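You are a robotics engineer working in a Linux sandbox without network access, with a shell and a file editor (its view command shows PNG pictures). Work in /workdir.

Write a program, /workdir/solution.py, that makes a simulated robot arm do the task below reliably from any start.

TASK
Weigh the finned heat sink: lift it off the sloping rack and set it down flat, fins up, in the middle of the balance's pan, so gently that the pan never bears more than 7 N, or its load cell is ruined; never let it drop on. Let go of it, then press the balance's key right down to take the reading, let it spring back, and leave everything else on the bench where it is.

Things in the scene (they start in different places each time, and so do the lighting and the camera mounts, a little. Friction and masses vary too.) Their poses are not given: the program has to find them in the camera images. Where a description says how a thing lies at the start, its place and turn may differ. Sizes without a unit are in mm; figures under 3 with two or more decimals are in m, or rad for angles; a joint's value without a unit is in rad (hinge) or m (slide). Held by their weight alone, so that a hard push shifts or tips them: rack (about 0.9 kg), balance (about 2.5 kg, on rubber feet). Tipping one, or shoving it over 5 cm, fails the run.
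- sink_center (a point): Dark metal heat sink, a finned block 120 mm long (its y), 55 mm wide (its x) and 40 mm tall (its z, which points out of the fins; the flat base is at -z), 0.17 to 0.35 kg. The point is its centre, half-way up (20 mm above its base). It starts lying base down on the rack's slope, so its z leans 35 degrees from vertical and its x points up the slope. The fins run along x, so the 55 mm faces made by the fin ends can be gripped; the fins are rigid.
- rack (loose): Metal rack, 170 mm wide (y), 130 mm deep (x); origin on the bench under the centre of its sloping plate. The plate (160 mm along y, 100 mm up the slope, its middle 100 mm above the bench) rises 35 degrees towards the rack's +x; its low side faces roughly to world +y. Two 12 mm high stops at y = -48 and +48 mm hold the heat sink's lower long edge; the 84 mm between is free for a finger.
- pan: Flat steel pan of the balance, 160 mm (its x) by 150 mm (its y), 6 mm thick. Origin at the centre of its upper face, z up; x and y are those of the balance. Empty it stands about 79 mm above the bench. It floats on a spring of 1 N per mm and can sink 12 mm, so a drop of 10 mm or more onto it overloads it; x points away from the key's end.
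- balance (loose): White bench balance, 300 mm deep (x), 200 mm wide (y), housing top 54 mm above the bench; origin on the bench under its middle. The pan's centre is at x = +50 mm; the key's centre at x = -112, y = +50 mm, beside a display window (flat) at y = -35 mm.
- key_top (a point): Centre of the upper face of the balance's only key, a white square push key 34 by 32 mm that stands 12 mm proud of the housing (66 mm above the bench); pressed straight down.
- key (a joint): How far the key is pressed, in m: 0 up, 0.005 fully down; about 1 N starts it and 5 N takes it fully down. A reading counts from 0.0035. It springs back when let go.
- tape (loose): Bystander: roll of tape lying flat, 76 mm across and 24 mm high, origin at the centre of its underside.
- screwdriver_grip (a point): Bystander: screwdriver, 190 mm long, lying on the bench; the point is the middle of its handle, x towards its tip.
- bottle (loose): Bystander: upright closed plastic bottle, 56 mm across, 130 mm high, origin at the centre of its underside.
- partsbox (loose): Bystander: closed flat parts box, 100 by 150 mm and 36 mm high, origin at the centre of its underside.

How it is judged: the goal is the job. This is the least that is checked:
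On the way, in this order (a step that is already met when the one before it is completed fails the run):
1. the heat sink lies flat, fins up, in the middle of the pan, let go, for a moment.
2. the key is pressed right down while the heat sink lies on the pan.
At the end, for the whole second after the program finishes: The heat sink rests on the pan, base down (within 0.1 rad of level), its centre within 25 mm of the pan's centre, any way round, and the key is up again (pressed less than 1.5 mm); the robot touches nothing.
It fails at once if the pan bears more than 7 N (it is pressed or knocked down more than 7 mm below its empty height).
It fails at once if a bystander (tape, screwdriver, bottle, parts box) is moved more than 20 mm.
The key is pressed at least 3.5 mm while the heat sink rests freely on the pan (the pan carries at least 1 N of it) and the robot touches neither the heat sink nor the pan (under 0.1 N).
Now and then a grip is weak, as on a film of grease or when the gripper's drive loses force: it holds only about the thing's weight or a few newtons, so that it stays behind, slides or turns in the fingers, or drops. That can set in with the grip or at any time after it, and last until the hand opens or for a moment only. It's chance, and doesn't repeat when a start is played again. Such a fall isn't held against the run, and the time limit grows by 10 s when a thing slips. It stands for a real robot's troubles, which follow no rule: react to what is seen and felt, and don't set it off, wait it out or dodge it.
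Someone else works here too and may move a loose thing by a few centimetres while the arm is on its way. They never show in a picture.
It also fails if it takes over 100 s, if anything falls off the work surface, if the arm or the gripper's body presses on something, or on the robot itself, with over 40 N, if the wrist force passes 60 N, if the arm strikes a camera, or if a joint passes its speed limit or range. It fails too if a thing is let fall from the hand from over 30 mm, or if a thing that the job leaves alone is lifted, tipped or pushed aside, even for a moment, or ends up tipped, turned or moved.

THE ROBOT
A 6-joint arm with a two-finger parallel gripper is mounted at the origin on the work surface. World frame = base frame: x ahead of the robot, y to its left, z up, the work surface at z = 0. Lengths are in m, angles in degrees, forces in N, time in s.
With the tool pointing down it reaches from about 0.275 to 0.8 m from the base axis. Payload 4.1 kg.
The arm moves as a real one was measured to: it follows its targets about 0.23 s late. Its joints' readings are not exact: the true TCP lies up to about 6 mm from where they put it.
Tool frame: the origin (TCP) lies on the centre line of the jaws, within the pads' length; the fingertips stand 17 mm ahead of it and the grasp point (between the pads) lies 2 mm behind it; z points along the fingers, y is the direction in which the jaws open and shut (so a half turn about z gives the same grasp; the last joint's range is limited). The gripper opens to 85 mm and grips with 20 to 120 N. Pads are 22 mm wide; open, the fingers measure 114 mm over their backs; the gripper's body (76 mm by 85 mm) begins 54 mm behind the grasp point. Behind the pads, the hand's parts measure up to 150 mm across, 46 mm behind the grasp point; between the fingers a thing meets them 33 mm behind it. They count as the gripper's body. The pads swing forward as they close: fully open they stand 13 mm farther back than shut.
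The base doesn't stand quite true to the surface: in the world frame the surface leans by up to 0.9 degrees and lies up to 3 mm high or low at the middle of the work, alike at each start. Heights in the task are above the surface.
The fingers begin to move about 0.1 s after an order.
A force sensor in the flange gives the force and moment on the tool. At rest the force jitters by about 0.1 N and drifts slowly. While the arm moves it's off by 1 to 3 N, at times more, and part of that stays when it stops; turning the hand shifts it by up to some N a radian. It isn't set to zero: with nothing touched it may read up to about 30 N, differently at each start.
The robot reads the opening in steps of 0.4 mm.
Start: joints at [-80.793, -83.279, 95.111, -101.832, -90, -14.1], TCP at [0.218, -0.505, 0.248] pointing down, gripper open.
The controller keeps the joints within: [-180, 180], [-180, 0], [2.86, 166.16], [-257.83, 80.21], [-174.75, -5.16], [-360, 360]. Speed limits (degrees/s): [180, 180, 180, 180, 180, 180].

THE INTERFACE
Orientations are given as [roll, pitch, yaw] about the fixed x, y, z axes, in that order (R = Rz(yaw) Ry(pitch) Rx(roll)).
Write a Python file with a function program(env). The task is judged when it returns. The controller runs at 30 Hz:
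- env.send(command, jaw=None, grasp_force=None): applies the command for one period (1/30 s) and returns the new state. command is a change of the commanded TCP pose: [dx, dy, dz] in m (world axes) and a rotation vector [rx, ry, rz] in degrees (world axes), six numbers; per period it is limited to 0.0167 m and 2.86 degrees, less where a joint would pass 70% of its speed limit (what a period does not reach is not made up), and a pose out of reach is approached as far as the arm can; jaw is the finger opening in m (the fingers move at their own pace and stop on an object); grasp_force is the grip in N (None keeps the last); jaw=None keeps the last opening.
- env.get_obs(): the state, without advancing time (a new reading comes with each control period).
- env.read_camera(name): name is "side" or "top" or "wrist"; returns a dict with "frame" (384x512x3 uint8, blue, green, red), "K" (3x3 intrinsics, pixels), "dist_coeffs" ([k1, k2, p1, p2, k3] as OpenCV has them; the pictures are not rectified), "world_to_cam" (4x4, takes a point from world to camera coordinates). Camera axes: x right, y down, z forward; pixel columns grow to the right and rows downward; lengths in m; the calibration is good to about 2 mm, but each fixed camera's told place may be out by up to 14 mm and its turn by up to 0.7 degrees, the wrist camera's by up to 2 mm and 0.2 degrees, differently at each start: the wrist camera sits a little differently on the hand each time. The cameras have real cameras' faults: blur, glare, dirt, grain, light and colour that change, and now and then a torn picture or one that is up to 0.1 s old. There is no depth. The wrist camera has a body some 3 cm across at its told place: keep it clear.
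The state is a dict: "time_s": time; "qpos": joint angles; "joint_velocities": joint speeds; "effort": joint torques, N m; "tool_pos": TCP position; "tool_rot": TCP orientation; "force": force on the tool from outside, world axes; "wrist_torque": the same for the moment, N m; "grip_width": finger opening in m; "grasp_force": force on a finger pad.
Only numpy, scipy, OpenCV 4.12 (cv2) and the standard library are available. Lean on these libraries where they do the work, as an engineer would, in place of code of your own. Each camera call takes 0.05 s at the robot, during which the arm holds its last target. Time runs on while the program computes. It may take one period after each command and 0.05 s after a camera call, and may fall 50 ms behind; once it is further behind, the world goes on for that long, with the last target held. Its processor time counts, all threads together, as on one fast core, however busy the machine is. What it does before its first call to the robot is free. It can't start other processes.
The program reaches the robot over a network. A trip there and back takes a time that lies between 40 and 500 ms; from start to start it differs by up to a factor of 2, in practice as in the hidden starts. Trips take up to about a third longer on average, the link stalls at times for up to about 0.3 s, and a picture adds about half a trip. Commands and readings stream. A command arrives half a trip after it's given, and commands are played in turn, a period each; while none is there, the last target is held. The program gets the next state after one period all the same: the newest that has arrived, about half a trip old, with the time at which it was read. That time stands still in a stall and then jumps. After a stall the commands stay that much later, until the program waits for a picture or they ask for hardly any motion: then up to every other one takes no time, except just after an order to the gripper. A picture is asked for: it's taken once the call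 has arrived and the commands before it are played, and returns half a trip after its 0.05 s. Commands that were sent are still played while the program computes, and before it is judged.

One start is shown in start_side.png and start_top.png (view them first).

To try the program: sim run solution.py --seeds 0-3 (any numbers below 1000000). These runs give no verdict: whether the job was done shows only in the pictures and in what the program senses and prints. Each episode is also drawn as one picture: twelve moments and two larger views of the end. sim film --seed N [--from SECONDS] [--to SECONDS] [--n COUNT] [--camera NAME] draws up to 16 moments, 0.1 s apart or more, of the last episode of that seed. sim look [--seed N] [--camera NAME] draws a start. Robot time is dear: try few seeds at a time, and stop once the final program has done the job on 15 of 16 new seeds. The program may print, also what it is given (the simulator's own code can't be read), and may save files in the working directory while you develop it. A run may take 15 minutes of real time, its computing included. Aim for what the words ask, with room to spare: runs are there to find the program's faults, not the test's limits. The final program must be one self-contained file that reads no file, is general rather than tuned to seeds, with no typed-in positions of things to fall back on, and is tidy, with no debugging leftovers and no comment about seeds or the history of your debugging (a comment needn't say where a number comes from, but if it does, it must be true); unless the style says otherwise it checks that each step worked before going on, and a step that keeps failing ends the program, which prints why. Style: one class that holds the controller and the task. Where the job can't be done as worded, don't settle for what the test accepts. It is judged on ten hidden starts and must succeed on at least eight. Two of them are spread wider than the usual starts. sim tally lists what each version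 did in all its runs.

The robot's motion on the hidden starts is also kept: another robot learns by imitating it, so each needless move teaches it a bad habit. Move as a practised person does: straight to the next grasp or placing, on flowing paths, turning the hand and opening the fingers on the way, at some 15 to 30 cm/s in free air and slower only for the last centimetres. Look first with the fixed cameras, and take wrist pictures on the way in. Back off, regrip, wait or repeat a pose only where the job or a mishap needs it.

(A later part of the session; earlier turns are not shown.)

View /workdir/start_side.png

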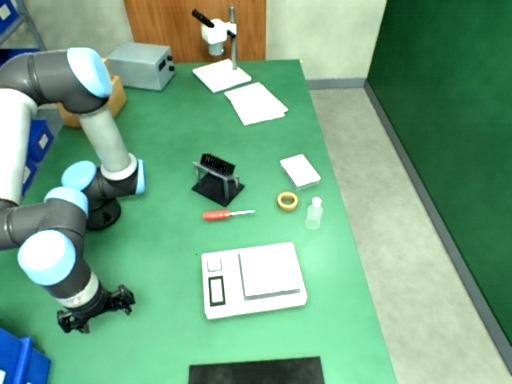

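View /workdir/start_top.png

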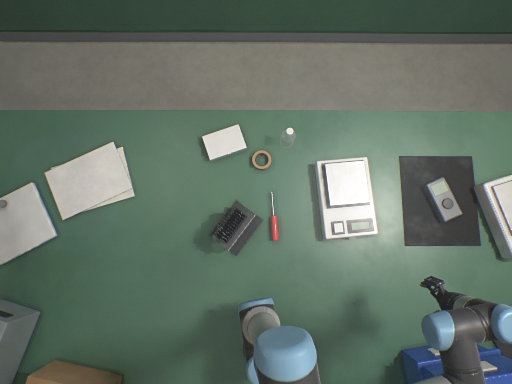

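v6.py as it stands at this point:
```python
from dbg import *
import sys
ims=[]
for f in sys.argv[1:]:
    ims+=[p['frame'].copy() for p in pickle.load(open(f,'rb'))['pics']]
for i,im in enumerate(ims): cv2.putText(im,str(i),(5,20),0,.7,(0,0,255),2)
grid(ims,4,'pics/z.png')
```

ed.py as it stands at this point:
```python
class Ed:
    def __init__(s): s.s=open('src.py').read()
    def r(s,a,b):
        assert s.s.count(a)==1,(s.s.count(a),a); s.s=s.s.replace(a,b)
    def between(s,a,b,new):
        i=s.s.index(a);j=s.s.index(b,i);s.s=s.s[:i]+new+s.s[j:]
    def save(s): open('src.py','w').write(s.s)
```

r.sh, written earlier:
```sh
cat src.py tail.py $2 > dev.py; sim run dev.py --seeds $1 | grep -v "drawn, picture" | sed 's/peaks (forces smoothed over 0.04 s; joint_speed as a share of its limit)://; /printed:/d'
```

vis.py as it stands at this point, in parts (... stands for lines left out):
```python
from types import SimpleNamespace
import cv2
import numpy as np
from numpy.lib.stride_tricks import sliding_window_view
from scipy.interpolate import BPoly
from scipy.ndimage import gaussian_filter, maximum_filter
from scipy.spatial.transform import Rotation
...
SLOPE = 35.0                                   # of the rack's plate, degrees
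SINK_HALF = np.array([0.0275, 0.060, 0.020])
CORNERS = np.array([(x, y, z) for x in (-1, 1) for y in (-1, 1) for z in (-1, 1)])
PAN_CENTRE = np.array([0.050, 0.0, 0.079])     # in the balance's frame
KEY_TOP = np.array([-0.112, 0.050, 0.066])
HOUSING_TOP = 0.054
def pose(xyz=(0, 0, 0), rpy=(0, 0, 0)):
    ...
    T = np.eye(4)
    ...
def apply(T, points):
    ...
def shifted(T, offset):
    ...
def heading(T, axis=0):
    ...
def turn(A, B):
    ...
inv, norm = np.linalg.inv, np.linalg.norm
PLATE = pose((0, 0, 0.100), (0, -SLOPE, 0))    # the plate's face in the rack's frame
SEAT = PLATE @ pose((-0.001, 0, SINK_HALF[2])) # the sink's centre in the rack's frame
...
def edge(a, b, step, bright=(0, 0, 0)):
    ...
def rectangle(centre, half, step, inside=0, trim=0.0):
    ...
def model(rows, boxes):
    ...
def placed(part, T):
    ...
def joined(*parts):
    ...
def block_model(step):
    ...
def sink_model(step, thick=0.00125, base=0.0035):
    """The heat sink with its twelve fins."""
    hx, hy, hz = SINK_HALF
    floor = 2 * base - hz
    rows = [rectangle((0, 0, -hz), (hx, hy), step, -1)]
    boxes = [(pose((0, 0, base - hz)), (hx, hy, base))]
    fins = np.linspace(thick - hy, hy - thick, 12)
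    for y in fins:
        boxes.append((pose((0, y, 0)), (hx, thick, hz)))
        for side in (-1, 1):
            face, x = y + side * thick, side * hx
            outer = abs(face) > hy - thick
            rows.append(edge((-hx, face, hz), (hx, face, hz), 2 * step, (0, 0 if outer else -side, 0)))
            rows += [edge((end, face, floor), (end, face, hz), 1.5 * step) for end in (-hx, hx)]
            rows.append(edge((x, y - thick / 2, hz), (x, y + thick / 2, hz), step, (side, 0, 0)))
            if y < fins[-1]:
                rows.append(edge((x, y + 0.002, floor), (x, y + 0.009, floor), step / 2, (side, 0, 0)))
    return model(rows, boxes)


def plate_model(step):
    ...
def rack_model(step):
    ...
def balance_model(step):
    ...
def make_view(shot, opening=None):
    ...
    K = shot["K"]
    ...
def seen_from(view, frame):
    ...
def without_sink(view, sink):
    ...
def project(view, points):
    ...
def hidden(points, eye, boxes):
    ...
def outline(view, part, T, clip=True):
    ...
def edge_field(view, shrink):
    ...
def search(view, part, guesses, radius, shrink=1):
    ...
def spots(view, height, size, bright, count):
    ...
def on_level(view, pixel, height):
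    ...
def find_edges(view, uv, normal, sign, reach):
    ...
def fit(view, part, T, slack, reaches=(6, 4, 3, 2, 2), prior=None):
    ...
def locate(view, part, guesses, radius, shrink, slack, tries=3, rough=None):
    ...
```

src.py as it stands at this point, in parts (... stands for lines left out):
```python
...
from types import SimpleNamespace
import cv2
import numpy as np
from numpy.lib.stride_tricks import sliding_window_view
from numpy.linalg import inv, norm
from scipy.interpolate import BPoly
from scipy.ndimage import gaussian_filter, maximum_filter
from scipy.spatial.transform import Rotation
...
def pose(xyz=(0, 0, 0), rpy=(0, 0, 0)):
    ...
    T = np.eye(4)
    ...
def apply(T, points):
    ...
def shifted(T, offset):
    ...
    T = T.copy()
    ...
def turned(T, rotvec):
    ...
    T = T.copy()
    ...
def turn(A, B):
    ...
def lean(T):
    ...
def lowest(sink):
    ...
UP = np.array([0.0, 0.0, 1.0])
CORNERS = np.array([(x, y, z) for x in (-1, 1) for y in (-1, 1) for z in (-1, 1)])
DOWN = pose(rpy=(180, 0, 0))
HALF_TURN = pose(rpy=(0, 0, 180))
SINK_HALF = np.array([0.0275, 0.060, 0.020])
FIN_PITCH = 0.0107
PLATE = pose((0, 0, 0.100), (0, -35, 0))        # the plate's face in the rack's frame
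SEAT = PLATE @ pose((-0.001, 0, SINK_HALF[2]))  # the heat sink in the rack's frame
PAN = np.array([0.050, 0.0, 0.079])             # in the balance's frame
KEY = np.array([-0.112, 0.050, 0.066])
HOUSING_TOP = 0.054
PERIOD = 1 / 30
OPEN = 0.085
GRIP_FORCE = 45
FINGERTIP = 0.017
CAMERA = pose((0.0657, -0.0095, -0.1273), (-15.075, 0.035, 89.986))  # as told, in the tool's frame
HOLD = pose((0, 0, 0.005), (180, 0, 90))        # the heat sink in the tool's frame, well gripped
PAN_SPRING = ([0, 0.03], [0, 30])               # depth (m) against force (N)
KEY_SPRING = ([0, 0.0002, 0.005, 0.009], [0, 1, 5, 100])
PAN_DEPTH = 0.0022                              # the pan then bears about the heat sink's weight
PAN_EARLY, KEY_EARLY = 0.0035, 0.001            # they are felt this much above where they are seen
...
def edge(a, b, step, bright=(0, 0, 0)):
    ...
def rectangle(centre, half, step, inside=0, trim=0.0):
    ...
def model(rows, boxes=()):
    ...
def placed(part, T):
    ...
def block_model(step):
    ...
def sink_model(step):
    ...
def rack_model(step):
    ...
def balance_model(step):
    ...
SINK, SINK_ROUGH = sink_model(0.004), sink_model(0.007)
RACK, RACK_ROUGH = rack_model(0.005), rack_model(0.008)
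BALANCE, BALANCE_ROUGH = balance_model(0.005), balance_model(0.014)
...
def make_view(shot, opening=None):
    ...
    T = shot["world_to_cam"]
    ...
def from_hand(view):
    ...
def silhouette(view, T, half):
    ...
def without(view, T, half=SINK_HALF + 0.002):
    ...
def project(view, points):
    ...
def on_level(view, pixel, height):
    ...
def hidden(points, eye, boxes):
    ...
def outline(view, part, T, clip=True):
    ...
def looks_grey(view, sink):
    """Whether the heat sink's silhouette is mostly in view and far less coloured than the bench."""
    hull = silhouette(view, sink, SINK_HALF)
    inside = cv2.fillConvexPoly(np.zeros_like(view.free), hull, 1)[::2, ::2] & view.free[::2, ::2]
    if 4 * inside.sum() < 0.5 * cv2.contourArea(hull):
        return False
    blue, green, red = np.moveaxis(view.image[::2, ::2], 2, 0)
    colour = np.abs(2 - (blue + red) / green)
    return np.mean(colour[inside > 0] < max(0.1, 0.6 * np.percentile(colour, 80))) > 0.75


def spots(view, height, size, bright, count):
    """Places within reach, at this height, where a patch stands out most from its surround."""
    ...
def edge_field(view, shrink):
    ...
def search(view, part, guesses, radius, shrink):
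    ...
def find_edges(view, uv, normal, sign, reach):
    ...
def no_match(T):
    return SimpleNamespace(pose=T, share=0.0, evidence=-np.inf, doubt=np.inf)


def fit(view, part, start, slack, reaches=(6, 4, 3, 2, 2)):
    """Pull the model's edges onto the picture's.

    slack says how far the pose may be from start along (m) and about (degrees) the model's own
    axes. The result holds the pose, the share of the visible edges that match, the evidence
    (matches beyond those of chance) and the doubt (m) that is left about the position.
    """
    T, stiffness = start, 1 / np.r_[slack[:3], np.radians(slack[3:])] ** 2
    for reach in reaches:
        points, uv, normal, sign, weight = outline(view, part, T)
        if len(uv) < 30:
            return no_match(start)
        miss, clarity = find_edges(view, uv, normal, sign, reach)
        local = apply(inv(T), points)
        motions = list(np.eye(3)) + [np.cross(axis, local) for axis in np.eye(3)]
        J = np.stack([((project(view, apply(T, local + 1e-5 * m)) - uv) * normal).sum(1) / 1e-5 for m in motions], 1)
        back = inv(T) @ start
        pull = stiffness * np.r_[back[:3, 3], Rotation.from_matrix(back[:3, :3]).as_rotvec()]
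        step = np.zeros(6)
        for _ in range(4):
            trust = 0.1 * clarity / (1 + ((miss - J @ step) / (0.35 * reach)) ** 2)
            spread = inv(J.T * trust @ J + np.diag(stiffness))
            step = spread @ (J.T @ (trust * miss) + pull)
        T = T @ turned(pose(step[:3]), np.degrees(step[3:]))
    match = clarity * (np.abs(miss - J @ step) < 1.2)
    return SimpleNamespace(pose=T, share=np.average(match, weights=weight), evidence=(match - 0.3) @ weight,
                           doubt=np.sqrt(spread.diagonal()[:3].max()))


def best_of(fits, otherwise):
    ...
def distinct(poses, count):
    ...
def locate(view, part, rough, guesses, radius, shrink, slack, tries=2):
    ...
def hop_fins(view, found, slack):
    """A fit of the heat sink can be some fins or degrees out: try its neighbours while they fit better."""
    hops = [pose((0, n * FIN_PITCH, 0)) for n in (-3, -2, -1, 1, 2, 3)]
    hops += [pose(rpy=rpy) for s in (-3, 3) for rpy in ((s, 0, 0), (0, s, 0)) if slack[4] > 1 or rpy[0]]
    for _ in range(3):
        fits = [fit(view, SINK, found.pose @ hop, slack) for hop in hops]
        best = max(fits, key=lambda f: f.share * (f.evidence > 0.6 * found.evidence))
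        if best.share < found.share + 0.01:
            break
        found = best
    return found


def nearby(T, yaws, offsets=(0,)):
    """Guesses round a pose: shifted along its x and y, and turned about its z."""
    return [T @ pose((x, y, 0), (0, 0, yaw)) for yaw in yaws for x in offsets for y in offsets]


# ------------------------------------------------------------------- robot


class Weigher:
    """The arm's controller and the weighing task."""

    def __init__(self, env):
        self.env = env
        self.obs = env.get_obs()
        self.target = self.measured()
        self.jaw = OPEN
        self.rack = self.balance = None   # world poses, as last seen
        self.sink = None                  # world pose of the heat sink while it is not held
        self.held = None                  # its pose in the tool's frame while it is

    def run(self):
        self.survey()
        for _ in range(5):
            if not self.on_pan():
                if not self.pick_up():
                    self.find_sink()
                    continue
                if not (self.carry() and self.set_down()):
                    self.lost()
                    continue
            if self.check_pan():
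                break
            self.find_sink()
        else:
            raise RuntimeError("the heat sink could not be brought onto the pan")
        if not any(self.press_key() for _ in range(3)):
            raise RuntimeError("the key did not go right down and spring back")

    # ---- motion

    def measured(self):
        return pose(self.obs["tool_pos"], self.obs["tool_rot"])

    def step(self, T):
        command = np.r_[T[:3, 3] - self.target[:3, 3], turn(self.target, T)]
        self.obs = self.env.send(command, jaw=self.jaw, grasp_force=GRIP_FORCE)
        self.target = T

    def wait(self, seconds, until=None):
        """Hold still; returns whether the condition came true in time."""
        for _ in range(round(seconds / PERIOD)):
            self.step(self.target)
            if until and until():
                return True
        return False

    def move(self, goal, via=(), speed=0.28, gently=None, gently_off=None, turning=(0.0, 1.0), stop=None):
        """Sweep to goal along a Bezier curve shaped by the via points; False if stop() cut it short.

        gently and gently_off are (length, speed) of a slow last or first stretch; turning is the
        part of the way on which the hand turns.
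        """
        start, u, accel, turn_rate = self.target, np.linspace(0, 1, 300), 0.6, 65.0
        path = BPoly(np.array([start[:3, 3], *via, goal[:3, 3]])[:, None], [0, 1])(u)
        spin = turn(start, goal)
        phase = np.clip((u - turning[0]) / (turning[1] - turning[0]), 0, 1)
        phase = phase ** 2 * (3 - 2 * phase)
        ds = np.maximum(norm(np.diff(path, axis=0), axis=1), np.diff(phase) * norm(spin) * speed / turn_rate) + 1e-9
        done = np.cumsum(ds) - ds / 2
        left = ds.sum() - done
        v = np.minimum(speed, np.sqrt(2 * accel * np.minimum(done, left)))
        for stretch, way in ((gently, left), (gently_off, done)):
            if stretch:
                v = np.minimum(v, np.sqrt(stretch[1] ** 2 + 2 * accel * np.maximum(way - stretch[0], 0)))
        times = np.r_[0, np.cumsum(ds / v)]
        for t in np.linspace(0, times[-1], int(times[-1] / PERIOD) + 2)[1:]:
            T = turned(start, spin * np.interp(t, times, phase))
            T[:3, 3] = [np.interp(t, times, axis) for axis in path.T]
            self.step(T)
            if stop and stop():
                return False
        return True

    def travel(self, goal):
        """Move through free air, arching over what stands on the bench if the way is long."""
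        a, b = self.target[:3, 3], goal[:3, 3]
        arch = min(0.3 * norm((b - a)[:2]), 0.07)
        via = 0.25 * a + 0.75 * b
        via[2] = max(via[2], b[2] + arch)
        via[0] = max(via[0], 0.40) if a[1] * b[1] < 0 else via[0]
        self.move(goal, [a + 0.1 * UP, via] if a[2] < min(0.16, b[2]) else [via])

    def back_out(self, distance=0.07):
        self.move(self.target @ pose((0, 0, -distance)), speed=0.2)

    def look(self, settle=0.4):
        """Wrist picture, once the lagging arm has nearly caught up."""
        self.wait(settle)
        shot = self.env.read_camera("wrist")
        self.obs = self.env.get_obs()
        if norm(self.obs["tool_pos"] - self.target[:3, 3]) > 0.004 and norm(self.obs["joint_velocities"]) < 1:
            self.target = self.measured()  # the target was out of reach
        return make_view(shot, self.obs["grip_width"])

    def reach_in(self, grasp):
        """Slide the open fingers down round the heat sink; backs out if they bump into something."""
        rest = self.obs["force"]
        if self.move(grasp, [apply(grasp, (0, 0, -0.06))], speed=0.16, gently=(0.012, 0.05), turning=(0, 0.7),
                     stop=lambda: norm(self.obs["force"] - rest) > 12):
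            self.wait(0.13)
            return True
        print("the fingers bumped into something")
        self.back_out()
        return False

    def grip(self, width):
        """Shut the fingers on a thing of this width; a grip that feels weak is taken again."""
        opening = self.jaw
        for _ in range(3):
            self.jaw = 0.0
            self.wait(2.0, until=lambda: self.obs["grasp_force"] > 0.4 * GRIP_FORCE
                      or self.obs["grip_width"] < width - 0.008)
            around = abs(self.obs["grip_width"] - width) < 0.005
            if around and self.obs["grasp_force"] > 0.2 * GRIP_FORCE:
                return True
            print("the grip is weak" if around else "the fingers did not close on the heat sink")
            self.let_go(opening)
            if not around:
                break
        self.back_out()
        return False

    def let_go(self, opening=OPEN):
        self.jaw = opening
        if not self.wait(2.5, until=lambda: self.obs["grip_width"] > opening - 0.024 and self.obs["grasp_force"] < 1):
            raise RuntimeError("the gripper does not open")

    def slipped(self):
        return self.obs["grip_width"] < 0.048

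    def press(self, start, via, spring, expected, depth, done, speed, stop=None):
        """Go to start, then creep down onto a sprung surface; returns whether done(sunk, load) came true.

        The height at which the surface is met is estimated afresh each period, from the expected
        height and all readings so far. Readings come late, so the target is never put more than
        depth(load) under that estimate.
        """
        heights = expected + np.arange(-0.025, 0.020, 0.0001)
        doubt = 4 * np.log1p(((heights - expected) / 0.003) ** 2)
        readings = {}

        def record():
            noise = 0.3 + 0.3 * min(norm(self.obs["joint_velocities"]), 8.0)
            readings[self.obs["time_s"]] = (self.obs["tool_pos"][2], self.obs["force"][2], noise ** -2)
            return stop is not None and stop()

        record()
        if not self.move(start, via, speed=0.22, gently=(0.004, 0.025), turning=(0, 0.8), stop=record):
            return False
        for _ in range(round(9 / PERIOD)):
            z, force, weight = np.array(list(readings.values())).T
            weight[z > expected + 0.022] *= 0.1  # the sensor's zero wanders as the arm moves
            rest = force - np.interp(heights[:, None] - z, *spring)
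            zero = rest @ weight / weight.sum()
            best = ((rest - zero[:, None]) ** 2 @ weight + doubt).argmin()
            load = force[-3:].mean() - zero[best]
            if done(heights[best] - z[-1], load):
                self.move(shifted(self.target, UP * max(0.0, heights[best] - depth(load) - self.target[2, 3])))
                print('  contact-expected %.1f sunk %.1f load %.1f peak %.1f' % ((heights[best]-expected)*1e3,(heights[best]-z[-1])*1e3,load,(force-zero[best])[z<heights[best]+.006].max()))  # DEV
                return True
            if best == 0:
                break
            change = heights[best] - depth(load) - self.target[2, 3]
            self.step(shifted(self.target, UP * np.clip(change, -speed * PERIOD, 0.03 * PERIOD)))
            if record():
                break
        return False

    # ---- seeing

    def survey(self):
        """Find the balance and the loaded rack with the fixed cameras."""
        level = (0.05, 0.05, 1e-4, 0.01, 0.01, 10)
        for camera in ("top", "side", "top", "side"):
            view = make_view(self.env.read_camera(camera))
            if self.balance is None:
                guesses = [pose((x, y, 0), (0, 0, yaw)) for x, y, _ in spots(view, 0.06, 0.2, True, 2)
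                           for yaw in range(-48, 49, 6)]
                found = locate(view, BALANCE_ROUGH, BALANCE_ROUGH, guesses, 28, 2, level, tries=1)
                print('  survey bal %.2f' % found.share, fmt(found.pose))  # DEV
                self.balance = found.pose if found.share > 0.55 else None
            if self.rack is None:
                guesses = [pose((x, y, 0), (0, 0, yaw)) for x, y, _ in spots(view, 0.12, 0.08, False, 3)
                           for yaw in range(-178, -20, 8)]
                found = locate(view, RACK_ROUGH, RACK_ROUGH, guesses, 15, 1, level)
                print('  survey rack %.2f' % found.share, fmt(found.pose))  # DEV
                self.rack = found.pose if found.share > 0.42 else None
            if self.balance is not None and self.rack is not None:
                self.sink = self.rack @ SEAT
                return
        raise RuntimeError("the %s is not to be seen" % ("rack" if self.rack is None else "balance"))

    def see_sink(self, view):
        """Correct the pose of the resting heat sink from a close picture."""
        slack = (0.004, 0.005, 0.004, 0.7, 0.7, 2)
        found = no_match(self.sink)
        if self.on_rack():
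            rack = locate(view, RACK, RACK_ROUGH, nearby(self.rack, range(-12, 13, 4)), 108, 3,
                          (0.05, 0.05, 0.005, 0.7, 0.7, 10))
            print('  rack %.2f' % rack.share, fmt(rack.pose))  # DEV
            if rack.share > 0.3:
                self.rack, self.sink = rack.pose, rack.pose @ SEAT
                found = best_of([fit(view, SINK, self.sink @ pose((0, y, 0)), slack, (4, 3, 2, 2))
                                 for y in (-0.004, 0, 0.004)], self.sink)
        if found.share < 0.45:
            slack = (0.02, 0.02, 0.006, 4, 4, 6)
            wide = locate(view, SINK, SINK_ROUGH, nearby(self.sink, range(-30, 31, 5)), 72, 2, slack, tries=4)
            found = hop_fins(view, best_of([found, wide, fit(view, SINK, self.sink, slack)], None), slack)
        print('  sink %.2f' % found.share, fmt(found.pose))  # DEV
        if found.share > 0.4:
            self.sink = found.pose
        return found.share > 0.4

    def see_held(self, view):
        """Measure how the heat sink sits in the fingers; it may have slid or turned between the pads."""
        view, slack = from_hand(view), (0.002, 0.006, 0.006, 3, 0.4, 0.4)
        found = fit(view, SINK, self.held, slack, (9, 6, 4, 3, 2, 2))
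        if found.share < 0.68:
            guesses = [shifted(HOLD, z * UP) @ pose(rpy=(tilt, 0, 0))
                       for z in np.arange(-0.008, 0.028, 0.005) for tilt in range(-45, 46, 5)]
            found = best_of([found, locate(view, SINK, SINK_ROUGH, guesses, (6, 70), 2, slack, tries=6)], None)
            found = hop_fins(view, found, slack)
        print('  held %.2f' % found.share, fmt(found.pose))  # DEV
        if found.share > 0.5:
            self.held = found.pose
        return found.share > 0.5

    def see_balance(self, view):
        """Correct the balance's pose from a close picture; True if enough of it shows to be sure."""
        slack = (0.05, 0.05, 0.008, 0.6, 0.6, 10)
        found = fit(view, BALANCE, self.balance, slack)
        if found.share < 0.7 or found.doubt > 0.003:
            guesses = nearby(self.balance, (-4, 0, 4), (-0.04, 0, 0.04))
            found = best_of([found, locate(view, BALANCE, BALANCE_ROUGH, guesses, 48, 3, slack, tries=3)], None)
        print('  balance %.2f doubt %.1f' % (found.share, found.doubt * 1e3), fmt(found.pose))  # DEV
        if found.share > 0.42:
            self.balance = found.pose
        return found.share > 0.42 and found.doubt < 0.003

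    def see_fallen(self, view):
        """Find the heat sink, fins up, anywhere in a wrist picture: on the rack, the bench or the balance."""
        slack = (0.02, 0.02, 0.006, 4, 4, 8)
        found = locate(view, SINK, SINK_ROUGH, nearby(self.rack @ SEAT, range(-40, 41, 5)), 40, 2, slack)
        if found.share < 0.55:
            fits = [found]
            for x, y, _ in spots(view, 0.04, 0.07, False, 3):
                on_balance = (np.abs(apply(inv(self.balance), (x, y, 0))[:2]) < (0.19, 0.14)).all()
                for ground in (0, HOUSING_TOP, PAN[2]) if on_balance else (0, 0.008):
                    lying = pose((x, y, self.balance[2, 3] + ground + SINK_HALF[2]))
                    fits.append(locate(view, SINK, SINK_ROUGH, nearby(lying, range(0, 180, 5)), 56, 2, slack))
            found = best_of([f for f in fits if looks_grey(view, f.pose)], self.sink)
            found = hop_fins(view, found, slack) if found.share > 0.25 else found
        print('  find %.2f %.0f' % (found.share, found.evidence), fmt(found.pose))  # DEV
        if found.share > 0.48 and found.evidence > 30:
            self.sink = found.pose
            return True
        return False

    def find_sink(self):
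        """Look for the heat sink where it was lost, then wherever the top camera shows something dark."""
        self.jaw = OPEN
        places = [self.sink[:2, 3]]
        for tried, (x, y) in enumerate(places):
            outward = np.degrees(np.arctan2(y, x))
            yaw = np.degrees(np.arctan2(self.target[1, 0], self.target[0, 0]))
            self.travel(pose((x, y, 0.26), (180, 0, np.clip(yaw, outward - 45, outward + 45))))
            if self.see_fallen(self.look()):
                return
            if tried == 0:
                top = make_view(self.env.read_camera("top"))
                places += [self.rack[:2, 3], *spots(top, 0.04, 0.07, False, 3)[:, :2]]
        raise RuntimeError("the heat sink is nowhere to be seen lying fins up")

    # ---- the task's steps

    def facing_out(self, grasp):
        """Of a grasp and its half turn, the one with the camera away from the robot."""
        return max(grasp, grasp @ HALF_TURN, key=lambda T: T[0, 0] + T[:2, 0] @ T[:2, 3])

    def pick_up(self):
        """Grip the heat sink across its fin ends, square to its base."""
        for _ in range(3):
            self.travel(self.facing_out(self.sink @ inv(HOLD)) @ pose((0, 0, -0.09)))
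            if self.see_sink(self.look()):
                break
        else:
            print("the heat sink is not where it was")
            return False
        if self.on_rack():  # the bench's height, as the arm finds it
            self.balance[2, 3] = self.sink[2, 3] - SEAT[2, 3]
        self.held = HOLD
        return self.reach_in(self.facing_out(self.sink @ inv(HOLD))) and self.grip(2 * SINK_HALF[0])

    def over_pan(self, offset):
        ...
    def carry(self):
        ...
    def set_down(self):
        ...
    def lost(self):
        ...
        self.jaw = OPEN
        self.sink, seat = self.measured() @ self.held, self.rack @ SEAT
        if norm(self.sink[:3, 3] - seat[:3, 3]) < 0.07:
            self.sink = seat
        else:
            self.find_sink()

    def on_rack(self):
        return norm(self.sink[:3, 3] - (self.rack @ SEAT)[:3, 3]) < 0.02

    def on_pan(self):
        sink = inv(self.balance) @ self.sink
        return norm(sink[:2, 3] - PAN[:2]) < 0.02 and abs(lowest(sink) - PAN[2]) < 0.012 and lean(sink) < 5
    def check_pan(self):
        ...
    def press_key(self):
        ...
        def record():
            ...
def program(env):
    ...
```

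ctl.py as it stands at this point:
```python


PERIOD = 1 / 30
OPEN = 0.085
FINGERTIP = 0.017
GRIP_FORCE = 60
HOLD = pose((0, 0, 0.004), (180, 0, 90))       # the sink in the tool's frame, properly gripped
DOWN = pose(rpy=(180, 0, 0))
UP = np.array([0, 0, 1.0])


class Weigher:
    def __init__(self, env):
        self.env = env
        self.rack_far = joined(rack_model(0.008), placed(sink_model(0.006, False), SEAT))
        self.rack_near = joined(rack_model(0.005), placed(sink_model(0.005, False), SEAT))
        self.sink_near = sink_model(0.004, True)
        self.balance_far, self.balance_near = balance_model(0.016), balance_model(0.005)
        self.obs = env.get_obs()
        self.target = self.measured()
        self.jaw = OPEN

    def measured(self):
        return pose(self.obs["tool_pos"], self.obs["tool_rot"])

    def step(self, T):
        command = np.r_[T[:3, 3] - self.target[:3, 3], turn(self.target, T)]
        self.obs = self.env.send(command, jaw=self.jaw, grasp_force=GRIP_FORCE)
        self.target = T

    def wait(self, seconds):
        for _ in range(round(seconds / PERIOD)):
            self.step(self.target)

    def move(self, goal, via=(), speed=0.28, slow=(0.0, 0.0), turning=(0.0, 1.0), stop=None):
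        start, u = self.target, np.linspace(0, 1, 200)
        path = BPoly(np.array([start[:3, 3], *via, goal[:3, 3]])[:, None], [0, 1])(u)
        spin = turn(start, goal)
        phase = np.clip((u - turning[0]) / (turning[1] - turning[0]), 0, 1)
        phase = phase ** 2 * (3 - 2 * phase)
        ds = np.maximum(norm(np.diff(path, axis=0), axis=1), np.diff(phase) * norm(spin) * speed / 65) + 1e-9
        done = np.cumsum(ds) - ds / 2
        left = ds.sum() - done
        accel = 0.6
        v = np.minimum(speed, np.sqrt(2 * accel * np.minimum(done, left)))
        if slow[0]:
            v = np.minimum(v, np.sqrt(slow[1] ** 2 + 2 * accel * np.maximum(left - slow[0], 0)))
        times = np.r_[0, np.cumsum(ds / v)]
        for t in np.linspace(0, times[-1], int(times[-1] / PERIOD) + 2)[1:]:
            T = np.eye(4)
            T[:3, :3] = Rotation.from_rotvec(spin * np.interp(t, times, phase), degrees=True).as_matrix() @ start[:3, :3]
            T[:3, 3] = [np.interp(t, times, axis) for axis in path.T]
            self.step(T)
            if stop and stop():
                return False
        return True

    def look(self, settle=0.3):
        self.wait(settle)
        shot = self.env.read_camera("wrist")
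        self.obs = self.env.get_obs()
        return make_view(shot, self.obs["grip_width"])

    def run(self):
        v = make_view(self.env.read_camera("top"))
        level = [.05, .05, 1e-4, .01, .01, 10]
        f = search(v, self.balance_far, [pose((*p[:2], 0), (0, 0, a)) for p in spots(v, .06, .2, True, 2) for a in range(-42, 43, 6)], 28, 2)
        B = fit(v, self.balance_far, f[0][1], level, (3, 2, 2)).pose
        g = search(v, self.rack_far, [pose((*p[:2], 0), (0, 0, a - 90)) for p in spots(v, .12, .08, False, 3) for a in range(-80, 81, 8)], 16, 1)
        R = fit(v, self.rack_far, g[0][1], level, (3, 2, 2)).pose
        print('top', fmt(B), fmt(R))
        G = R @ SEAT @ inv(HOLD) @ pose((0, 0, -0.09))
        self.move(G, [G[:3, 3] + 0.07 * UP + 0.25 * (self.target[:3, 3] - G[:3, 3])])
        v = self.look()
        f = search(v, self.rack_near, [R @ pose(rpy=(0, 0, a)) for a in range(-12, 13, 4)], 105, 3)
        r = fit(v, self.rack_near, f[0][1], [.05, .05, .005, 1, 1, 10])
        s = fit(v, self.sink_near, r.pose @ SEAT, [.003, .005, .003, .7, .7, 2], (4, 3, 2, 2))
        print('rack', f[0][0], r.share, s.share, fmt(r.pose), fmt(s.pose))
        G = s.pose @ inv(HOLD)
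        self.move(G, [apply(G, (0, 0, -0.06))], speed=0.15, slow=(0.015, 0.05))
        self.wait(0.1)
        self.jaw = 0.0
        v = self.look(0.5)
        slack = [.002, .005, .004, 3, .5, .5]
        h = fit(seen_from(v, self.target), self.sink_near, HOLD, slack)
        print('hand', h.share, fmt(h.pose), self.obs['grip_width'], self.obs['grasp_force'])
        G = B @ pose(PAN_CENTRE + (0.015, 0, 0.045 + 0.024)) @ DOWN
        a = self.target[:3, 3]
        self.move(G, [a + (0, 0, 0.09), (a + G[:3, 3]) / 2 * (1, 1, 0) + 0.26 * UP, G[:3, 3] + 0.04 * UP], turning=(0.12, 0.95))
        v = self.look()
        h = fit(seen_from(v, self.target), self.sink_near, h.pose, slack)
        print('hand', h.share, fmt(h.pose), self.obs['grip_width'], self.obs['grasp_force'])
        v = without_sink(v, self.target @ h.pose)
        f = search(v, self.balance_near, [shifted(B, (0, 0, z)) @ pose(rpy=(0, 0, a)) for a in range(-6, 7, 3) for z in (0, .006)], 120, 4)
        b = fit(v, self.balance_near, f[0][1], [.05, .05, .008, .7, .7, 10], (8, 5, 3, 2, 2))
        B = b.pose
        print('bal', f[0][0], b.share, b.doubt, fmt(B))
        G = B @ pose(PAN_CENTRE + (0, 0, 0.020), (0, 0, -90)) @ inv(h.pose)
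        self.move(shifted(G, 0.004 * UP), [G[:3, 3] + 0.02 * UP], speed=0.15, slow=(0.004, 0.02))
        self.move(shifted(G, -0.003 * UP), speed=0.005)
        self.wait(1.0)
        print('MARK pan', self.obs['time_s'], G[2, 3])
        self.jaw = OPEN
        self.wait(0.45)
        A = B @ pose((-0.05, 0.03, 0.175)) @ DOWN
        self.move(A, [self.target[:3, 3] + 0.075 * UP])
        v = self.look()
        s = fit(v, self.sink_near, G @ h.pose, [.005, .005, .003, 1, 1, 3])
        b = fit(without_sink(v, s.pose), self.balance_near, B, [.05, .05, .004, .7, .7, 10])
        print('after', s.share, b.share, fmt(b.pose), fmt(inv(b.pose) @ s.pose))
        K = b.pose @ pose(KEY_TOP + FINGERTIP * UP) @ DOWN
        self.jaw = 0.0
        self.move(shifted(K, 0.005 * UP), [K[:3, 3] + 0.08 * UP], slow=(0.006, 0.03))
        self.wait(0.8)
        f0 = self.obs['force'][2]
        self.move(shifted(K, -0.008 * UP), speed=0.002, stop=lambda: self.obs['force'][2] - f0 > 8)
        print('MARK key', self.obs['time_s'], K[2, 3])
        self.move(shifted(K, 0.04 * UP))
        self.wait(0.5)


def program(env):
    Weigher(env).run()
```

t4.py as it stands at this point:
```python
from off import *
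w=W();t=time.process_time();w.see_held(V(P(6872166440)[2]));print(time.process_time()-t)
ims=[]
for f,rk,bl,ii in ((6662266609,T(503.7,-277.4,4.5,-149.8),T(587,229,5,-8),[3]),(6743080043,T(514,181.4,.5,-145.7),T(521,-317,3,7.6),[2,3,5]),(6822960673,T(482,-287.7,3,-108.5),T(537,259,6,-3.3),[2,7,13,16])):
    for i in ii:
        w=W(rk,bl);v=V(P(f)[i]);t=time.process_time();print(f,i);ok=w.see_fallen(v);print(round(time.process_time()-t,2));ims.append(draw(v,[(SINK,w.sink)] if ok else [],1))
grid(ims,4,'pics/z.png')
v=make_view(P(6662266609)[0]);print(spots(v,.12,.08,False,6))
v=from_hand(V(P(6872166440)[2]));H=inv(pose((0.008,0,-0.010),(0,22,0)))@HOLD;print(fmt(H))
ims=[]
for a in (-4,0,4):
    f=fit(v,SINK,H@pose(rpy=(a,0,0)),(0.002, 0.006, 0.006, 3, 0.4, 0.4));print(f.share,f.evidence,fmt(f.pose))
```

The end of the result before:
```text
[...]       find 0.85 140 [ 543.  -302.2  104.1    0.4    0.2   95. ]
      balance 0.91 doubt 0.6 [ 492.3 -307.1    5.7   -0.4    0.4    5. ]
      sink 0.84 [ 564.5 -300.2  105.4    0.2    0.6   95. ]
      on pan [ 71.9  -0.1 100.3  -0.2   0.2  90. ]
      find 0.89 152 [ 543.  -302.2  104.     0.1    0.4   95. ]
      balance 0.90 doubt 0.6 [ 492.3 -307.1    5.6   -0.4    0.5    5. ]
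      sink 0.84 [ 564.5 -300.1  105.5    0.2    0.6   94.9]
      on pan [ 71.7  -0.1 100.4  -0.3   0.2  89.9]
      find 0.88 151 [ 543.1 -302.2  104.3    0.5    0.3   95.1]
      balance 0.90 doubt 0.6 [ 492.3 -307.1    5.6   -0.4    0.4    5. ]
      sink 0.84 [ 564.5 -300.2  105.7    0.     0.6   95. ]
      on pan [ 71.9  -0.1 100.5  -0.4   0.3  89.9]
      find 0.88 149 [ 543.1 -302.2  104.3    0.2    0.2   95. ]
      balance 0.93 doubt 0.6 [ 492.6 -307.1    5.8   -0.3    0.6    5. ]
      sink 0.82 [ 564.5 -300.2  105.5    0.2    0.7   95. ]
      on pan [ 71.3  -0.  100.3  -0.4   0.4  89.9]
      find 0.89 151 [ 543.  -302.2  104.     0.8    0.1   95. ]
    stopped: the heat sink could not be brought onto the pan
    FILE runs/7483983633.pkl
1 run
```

```bash
cd /workdir; python3 v6.py runs/7300499529.pkl
```

View /workdir/pics/z.png

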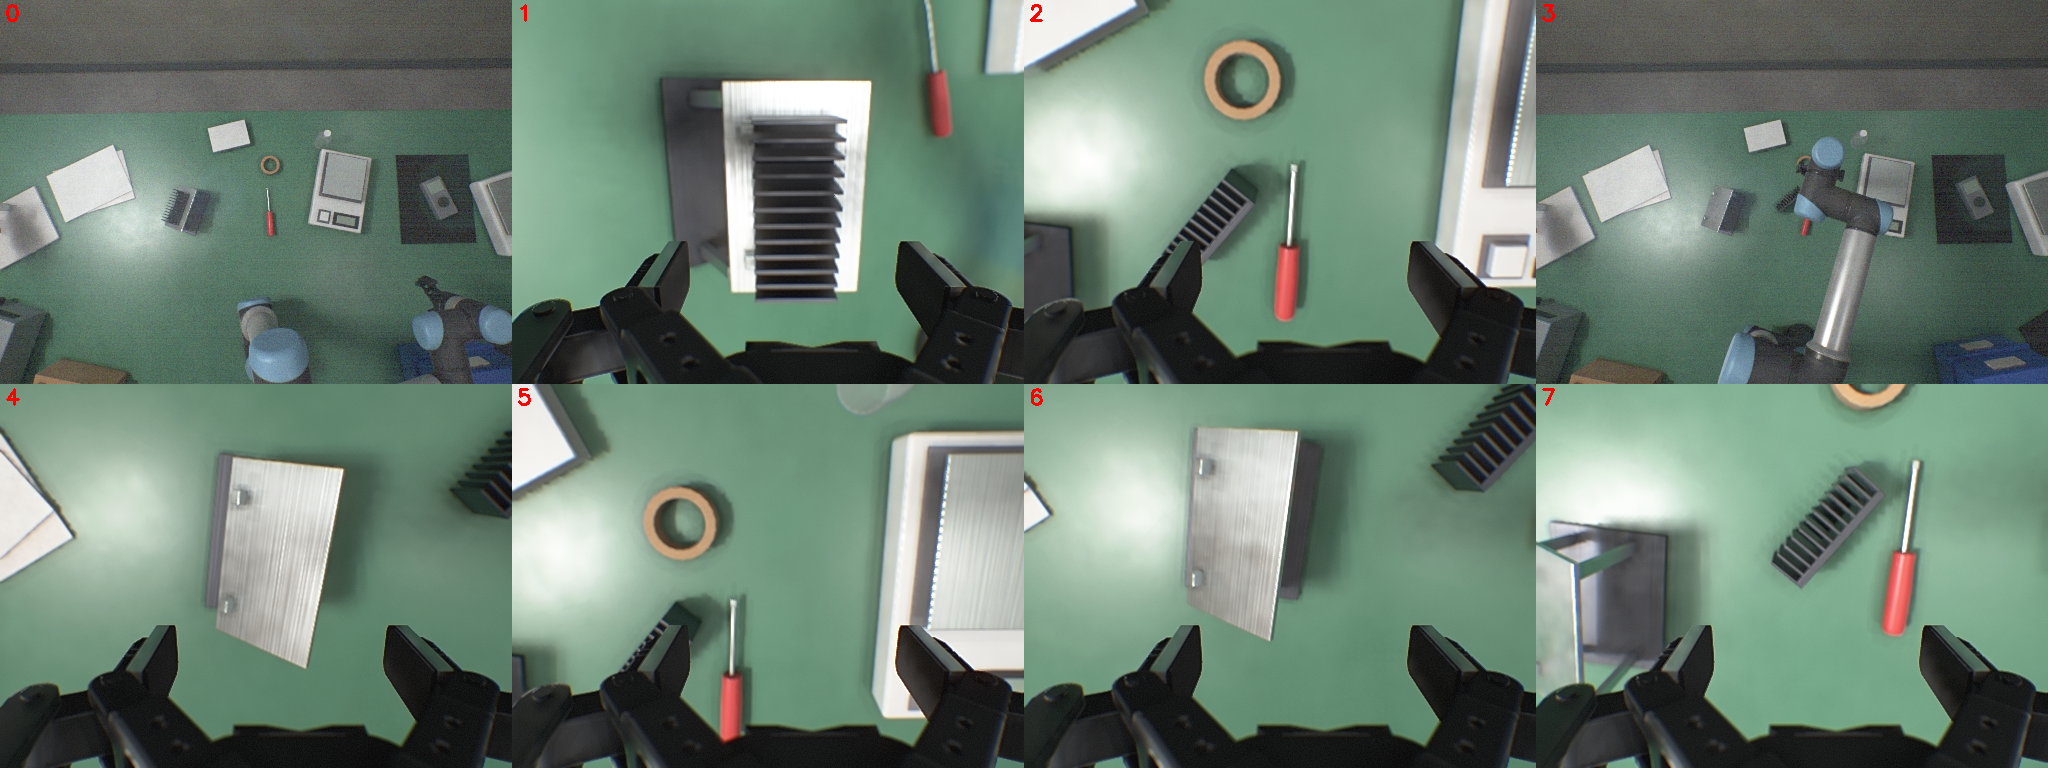

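```bash
cd /workdir; python3 - <<'E'
from ed import Ed
e=Ed()
e.r("""    rows = [rectangle((0, 0, -hz), (hx, hy), step, -1)]
    boxes""","""    rows = [rectangle((0, 0, -hz), (hx, hy), step)]
    boxes""")
e.r("evidence=-np.inf, doubt","count=0.0, evidence=-np.inf, doubt")
e.r("""share=np.average(match, weights=weight), evidence=(match - 0.3) @ weight,
                           doubt=""","""share=np.average(match, weights=weight), count=weight.sum(),
                           evidence=(match - 0.3) @ weight, doubt=""")
e.r("""the pose, the share of the visible edges that match, the evidence
    (matches beyond those of chance) and the doubt (m) that is left about the position.""","""the pose, the share that match of the count of visible edge points, the
    evidence (matches beyond those of chance) and the doubt (m) that is left about the position.""")
e.r("""        fits = [fit(view, SINK, found.pose @ hop, slack) for hop in hops]
        best = max(fits, key=lambda f: f.share * (f.evidence > 0.6 * found.evidence))
        if best.share < found.share + 0.01:
            break
""","""        fits = [found] + [fit(view, SINK, found.pose @ hop, slack) for hop in hops]
        best = max(fits, key=lambda f: f.evidence - 0.15 * f.count + (f is found))
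        if best is found:
            break
""")
e.between("    blue, green, red = np.moveaxis","def spots",'''    blue, green, red = np.moveaxis(view.image[::2, ::2], 2, 0)
    colour = np.abs(2 - (blue + red) / green)
    grey = (colour < max(0.1, 0.6 * np.percentile(colour, 80))) | (green < 0.6 * np.median(green))
    return grey[inside > 0].mean() > 0.75


''')
e.r("and far less coloured than the bench","and darker or greyer than the bench")
e.r("        found = no_match(self.sink)\n        if self.on_rack():","        if self.on_rack():")
e.between("            if rack.share > 0.3:","            slack = (0.02, 0.02, 0.006, 4, 4, 6)","""            if rack.share > 0.3:
                self.rack, self.sink = rack.pose, rack.pose @ SEAT
        found = best_of([fit(view, SINK, self.sink @ pose((0, y, 0)), slack, (4, 3, 2, 2))
                         for y in (-0.004, 0, 0.004)], None)
        if found.share < (0.45 if self.on_rack() or self.on_pan() else 0.7):
""")
e.between("    def see_fallen","    # ---- the task's steps",'''    def see_fallen(self, view):
        """Find the heat sink anywhere in a wrist picture: on the rack, the balance or the bench."""
        slack = (0.02, 0.02, 0.006, 4, 4, 8)
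        found = locate(view, SINK, SINK_ROUGH, nearby(self.rack @ SEAT, range(-40, 41, 5)), 40, 2, slack)
        if found.share < 0.55:
            fits, view = [found], without(view, self.rack @ PLATE, (0.054, 0.084, 0.003))
            for x, y, _ in spots(view, 0.04, 0.07, False, 2):
                ways = [(0, 0), (0, 90), (0, 180), (0, 270)]  # height of the ground, turn about the long axis
                if (np.abs(apply(inv(self.balance), (x, y, 0))[:2]) < (0.15, 0.10)).all():
                    ways = [(0, 0), (HOUSING_TOP, 0), (PAN[2], 0)]
                for ground, tip in ways:
                    centre = pose((x, y, self.balance[2, 3] + ground + SINK_HALF[0 if tip % 180 else 2]))
                    guesses = [T @ pose(rpy=(0, tip, 0)) for T in nearby(centre, range(0, 180, 6))]
                    fits.append(locate(view, SINK, SINK_ROUGH, guesses, 56, 2, slack, tries=3))
            found = best_of([f for f in fits if looks_grey(view, f.pose)], self.sink)
            found = hop_fins(view, found, slack) if found.share > 0.25 else found
            for f in sorted(fits,key=lambda f:-f.evidence)[:3]: print('    cand %.2f %.0f %.2f' % (f.share, f.evidence, looks_grey(view,f.pose)), fmt(f.pose))  # DEV
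        print('  find %.2f %.0f' % (found.share, found.evidence), fmt(found.pose))  # DEV
        sure = found.share > 0.48 and found.evidence > 30
        if sure:
            self.sink = found.pose
        return sure

    def find_sink(self):
        """Look for the heat sink where it was lost, then wherever the cameras show something dark."""
        self.jaw = OPEN
        places = [self.sink[:2, 3]]
        for tried, (x, y) in enumerate(places):
            if any(norm(place - (x, y)) < 0.04 for place in places[:tried]):
                continue
            outward = np.degrees(np.arctan2(y, x))
            yaw = np.degrees(np.arctan2(self.target[1, 0], self.target[0, 0]))
            self.travel(pose((x, y, 0.26), (180, 0, np.clip(yaw, outward - 45, outward + 45))))
            view = self.look()
            if self.see_fallen(view):
                return
            if tried == 0:
                top = make_view(self.env.read_camera("top"))
                dark = np.vstack([spots(view, 0.04, 0.07, False, 1), spots(top, 0.04, 0.07, False, 3)])
                places += sorted([*dark[:, :2], self.rack[:2, 3]], key=lambda place: norm(place - (x, y)))
        raise RuntimeError("the heat sink is nowhere to be seen")

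''')
e.r("""            if not self.on_pan():
                if not self.pick_up():""","""            if lean(self.sink) > 60:
                self.tip_over()
                self.find_sink()
                continue
            if not self.on_pan():
                if not self.pick_up():""")
e.r("for _ in range(5):\n            if lean","for _ in range(6):\n            if lean")
e.r("turning=(0.12, 0.95)","turning=(0.1, 0.85)")
e.r("    def on_rack(self):",'''    def tip_over(self):
        """Lean a heat sink that fell on its side or its fins past its tipping point, a face nearer its base."""
        print("the heat sink lies on the wrong face")
        on_side = lean(self.sink) < 135
        upright, across = (0, 2) if on_side else (2, 0)
        width = 2 * SINK_HALF[across]

        def grasp():
            x, y = self.sink[:2, across]
            top = self.sink[:3, 3] + UP * (SINK_HALF[upright] - 0.008)
            return self.facing_out(pose(top, (180, 0, np.degrees(np.arctan2(y, x)) + 90)))

        self.jaw = opening = width + 0.028
        self.travel(grasp() @ pose((0, 0, -0.08)))
        if not (self.see_sink(self.look()) and self.reach_in(grasp()) and self.grip(width)):
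            return
        held = inv(self.target) @ self.sink
        if on_side:
            axis, angle, gap = np.cross(self.sink[:3, 2], UP), 50, 0.004
        else:  # either way will do, so away from the rack
            axis, angle, gap = self.sink[:3, 1], 64, 0.012
            axis = axis * np.sign(np.cross(axis, UP) @ (self.sink - self.rack)[:3, 3])
        leaning = turned(self.sink, angle * axis / norm(axis))
        leaning[2, 3] += lowest(self.sink) - lowest(leaning) + gap
        goal = leaning @ inv(held)
        self.move(goal, [self.target[:3, 3] + 0.04 * UP, goal[:3, 3] + 0.03 * UP], speed=0.15, turning=(0.1, 0.9))
        self.wait(0.2)
        self.let_go(opening)
        self.back_out()
        self.sink = leaning

    def on_rack(self):''')
e.r("> opening - 0.024 and","> opening - 0.02 and")
e.save()
E
sed -i 's/(6822960673,/(7300499529,T(518.6,300.8,5.7,-108.8),T(593,-299,5,-11.5),[2,4,5,7]),(6822960673,/; s/\[2,7,13,16\]/[2,7,12,13,15,16]/' t4.py
cat >> t4.py <<'E'
w=W();w.see_held(V(P(7483983633)[2]))
w=W(T(595,337,5,-70),T(492.6,-307,5.8,5));w.sink=w.balance@pose((.05,0,.099),(0,0,-90));w.see_sink(V(P(7483983633)[3]))
E
OMP_NUM_THREADS=1 python3 t4.py
```

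```text
  held 0.79 [-12.8  -0.3   9.6 159.   -0.   90. ]
1.5476796089999998
6662266609 3
  find 0.64 133 [ 512.3 -265.7  122.1    1.   -36.  -151. ]
0.26
6743080043 2
    cand 0.60 69 1.00 [551.   39.6  25.9   2.8  -5.6  75.4]
    cand 0.55 68 1.00 [543.8  37.6  28.7 -24.6 -88.2  99.6]
    cand 0.57 67 1.00 [531.4  51.9  25.8   3.6  -2.6  74.8]
  find 0.66 79 [551.3  39.5  27.9   4.   -8.1  75. ]
3.67
6743080043 3
    cand 0.39 22 0.00 [ 542.9   29.7   28.  -106.1   88.6  -29.3]
    cand 0.36 15 1.00 [546.5  46.7  22.5  -5.8   0.1  73.8]
    cand 0.33 9 1.00 [ 549.9   57.8   28.3 -153.4  -88.2 -133.8]
  find 0.58 76 [553.7  46.9  28.7   3.9  -2.4  75.4]
3.49
6743080043 5
    cand 0.49 39 1.00 [ 548.7 -312.7  104.9    0.3    3.3   97.3]
    cand 0.35 12 1.00 [ 549.2 -314.5   72.9   -0.7    2.3   98.1]
    cand 0.38 7 1.00 [ 367.3 -354.3   23.2 -179.9   -4.7  -82. ]
  find 0.68 69 [ 570.1 -310.4  105.3   -0.1    0.8   97.8]
3.39
7300499529 2
    cand 0.53 47 0.00 [ 578.    -0.2   31.1 -169.5   88.1 -131.5]
    cand 0.64 41 0.00 [557.5  37.6  30.1 -64.3 -88.8 103.6]
    cand 0.50 18 0.00 [ 569.2   -1.6   26.  -180.    -1.4 -142.1]
  find 0.00 -inf [ 522.6  312.4  121.5    0.   -35.  -108.8]
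2.9
7300499529 4
    cand 0.61 35 0.00 [552.5  30.2  30.3 -45.5  89.2 -10.3]
    cand 0.40 16 0.00 [547.1  28.4  24.8  -4.6   0.6  37.1]
    cand 0.30 0 0.00 [521.9  43.3  24.7 179.8  -0.5 -21. ]
  find 0.00 -inf [ 522.6  312.4  121.5    0.   -35.  -108.8]
2.18
7300499529 5
    cand 0.43 13 0.00 [522.6 -30.   25.  179.7  -0.2 -95.3]
    cand 0.27 -5 0.00 [ 791.5   66.4   24.5 -178.5    5.3 -166.7]
    cand 0.24 -10 0.00 [543.4 -36.4  31.1  22.9  87.4  93.9]
  find 0.00 -inf [ 522.6  312.4  121.5    0.   -35.  -108.8]
2.13
7300499529 7
    cand 0.80 134 1.00 [ 553.2   33.1   33.3 -157.2   88.1 -118.9]
    cand 0.60 87 0.00 [ 560.4   38.6   34.5 -154.7  -88.1 -167.6]
    cand 0.47 36 0.00 [546.8  30.5  31.7   2.    4.5  38.4]
  find 0.81 136 [ 553.3   33.1   33.3 -155.2   88.1 -116.9]
3.18
6822960673 2
    cand 0.56 46 1.00 [ 513.1 -196.7   30.  -178.9   -6.3 -123.7]
    cand 0.28 -2 0.00 [ 598.4 -234.7   25.9 -179.5   -9.7  -31. ]
    cand 0.18 -8 0.00 [ 532.8 -235.6  115.2   12.3  -33.3 -130.4]
  find 0.58 45 [ 513.1 -196.3   31.3 -178.5   -7.5 -123.5]
3.87
6822960673 7
    cand 0.74 41 1.00 [ 511.8 -197.5   30.  -177.9   -9.5 -123.8]
    cand 0.19 -21 1.00 [ 478.2 -244.5   31.   -19.6  -89.4   68.9]
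    cand 0.19 -25 1.00 [ 474.6 -252.1   27.3   -1.5    0.5   57.1]
  find 0.84 48 [ 511.5 -197.6   31.4 -177.2  -12.3 -123.6]
2.69
6822960673 12
    cand 0.39 13 1.00 [ 510.3 -197.3   26.6  178.8   -4.6 -124.7]
    cand 0.22 -12 0.00 [ 483.4   24.9   26.6 -180.    -0.6  -79.7]
    cand 0.15 -12 0.00 [ 470.6 -249.1  118.1    0.2  -34.5 -108.9]
  find 0.77 38 [ 509.1 -199.8   27.4  179.6  -16.4 -123.4]
2.95
6822960673 13
    cand 0.66 17 1.00 [ 481.2 -246.6   25.8  179.4   -9.5 -123.8]
    cand 0.61 13 0.00 [ 500.6 -259.5   25.5  179.3   -9.1 -123.9]
    cand 0.33 6 1.00 [ 486.2 -244.3   36.2   64.2  -87.7   -7.5]
  find 0.66 17 [ 481.2 -246.6   25.8  179.4   -9.5 -123.8]
2.2
6822960673 15
    cand 0.78 43 1.00 [ 512.1 -194.9   27.6  179.7   -0.4 -123.7]
    cand 0.30 1 1.00 [ 482.8 -242.7   25.8    0.1    2.5   56.3]
    cand 0.27 -5 0.00 [477.6   2.4  33.9  27.8  83.6 127.4]
  find 0.78 43 [ 512.1 -194.9   27.6  179.7   -0.4 -123.7]
2.47
6822960673 16
    cand 0.60 11 1.00 [ 497.2 -256.1   25.9  179.8   -8.5 -123.8]
    cand 0.53 10 1.00 [ 480.3 -244.2   25.8  179.5   -7.2 -124.1]
    cand 0.26 -5 0.00 [ 497.1 -256.1   26.     0.2    8.5   56.2]
  find 0.67 17 [ 483.2 -247.6   25.9  179.8  -11.5 -123.8]
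2.62
[[ 0.268  0.098  0.12 ]
 [ 0.524 -0.278  0.12 ]
 [ 0.732  0.218  0.12 ]
 [ 0.668  0.33   0.12 ]
 [ 0.676  0.458  0.12 ]
 [ 0.692 -0.022  0.12 ]]
[-13.    0.   10.9 158.   -0.   90. ]
0.7669762298831106 65.55129322475665 [-12.9  -0.2   9.1 158.   -0.   89.9]
0.7859173948757462 68.87903946348275 [-12.8  -0.3   9.6 159.   -0.   90. ]
0.770735343396225 66.37404961507468 [-12.7  -0.3  10.1 159.9  -0.   90. ]
  held 0.80 [  16.8    0.3   12.9 -162.2   -0.1   90. ]
  sink 0.78 [ 543.3 -302.1  105.4   -0.    -0.3  -85. ]
```

```bash
cd /workdir; python3 - <<'E'
from ed import Ed
e=Ed()
e.r("""            found = best_of([f for f in fits if looks_grey(view, f.pose)], self.sink)
            found = hop_fins(view, found, slack) if found.share > 0.25 else found
""","""            likely = sorted((f for f in fits if f.share > 0.25 and looks_grey(view, f.pose)), key=lambda f: f.evidence)
            found = best_of([hop_fins(view, f, slack) for f in likely[-2:]], self.sink)
""")
e.r("""        held = inv(self.target) @ self.sink
        if on_side:""","""        standing = self.sink[:3, upright] * np.sign(self.sink[2, upright])
        self.sink = turned(self.sink, np.degrees(np.cross(standing, UP)))  # the pads have squared it up
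        held = inv(self.target) @ self.sink
        if on_side:""")
e.save()
E
(cat inj_drop.py; echo AT=24) > i5.py; bash r.sh 13 i2.py;  bash r.sh 8 i5.py
```

```text
seed 13: stopped at 17.24 s: the force at the wrist passed 60 N (17.24 s, 1.19 s of it while the program computed)
   {'wrist_N': 63.79, 'joint_speed': 0.29}
      survey bal 0.89 [ 593.3 -298.7    0.    -0.    -0.   -11.5]
      survey rack 0.60 [ 526.3  309.8    0.     0.    -0.  -109.5]
      rack 0.74 [ 518.7  300.8    5.9    0.3   -0.1 -108.7]
      sink 0.82 [ 519.4  314.   120.9    0.5  -35.1 -109.2]
    the heat sink slipped out of the fingers
        cand 0.81 59 1.00 [ 499.3 -139.4   26.3  179.8   -2.7  -97.1]
        cand 0.32 5 1.00 [ 498.9 -139.8   26.3    0.5    2.2   83.2]
        cand 0.25 -7 0.00 [ 567.   217.    25.4 -179.     0.1   -8.4]
      find 0.81 59 [ 499.3 -139.4   26.3  179.8   -2.7  -97.1]
    the heat sink lies on the wrong face
      sink 0.72 [ 497.6 -139.    24.5  178.9   -2.1  -96.6]
    FILE runs/7639914974.pkl
1 run
seed 8: ran (69.58 s, 8.78 s of it while the program computed)
   {'wrist_N': 13.56, 'joint_speed': 0.58}
      survey bal 0.94 [537.2 259.2  -0.    0.    0.   -3.3]
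      survey rack 0.72 [ 486.2 -296.3   -0.    -0.    -0.  -108.7]
      rack 0.52 [ 482.4 -287.7    3.2    0.1   -0.2 -108.5]
      sink 0.84 [ 489.5 -274.1  122.5    0.2  -35.4 -108.5]
    the heat sink slipped out of the fingers
        cand 0.75 133 0.00 [ 535.   -50.5   33.5 -131.8   89.1 -104.3]
        cand 0.63 97 0.00 [ 542.   -46.9   34.3 -142.5  -89.   169.8]
        cand 0.36 17 0.00 [531.8 -51.9  33.3   0.4   0.7  31.7]
      find 0.39 13 [ 475.4 -234.6   27.5 -179.5   -7.  -108.3]
        cand 0.68 95 1.00 [533.1 -50.6  31.2 -39.2  89.2 -10.8]
        cand 0.54 55 1.00 [ 537.3  -47.9   30.5 -155.3  -89.1  178.6]
        cand 0.51 54 0.00 [540.8 -48.2  26.    3.1  -1.2  28.7]
      find 0.69 96 [533.2 -50.4  31.  -20.7  88.6   7.7]
    the heat sink lies on the wrong face
      sink 0.67 [ 535.   -49.7   33.1 -168.4   87.5 -140.1]
        cand 0.78 113 1.00 [ 562.   -36.3   33.  -123.8   89.1  -95.7]
        cand 0.60 72 0.00 [ 568.7  -32.8   33.  -102.3  -89.2  130.4]
        cand 0.49 41 0.00 [567.  -31.4  34.    1.5   1.8  28.5]
      find 0.78 113 [ 562.   -36.3   33.  -123.8   89.1  -95.7]
    the heat sink lies on the wrong face
      sink 0.70 [ 562.   -35.8   33.  -135.9   89.3 -107.6]
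        cand 0.77 112 1.00 [ 588.3  -22.6   33.  -133.    89.  -104.3]
        cand 0.59 70 0.00 [594.8 -19.1  32.9 -89.4 -89.3 117.9]
        cand 0.48 40 0.00 [600.  -13.3  31.9   2.2   0.7  27.9]
      find 0.78 116 [588.8 -22.4  33.  -64.4  89.2 -35.8]
    the heat sink lies on the wrong face
      sink 0.70 [588.8 -21.8  32.9 -60.6  89.4 -31.9]
        cand 0.78 114 1.00 [ 616.2   -8.    33.2 -133.7   89.  -104.9]
        cand 0.60 72 0.00 [622.8  -4.4  33.1 -87.8 -89.2 116.7]
        cand 0.50 44 0.00 [621.1  -2.9  33.8   1.8   1.8  29.2]
      find 0.79 117 [616.9  -7.7  33.1 -41.6  88.9 -12.5]
    the heat sink lies on the wrong face
      sink 0.71 [ 615.6   -7.7   33.  -166.7   87.5 -137.6]
        cand 0.80 122 1.00 [ 634.9    1.3   32.9 -100.9   89.3  -76.4]
        cand 0.67 87 0.00 [ 641.1    4.1   32.8 -112.3  -89.2  137. ]
        cand 0.51 44 0.00 [646.1   8.4  33.6   1.9   3.4  23.8]
      find 0.80 124 [635.1   1.4  32.4 -44.1  88.9 -19.5]
    the heat sink lies on the wrong face
      sink 0.68 [635.4   2.1  32.7 -44.4  89.2 -19.8]
        cand 0.76 107 1.00 [620.1  -4.4  25.3  -0.2   0.3  19.2]
        cand 0.65 85 1.00 [632.9   0.2  18.1   4.9 -87.7  14.2]
        cand 0.62 83 1.00 [613.4  -6.7  18.4  24.5  89.7  43.6]
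      find 0.76 111 [620.1  -4.4  24.9  -0.4  -0.2  19.2]
    stopped: the heat sink could not be brought onto the pan
    FILE runs/7819767001.pkl
1 run
```

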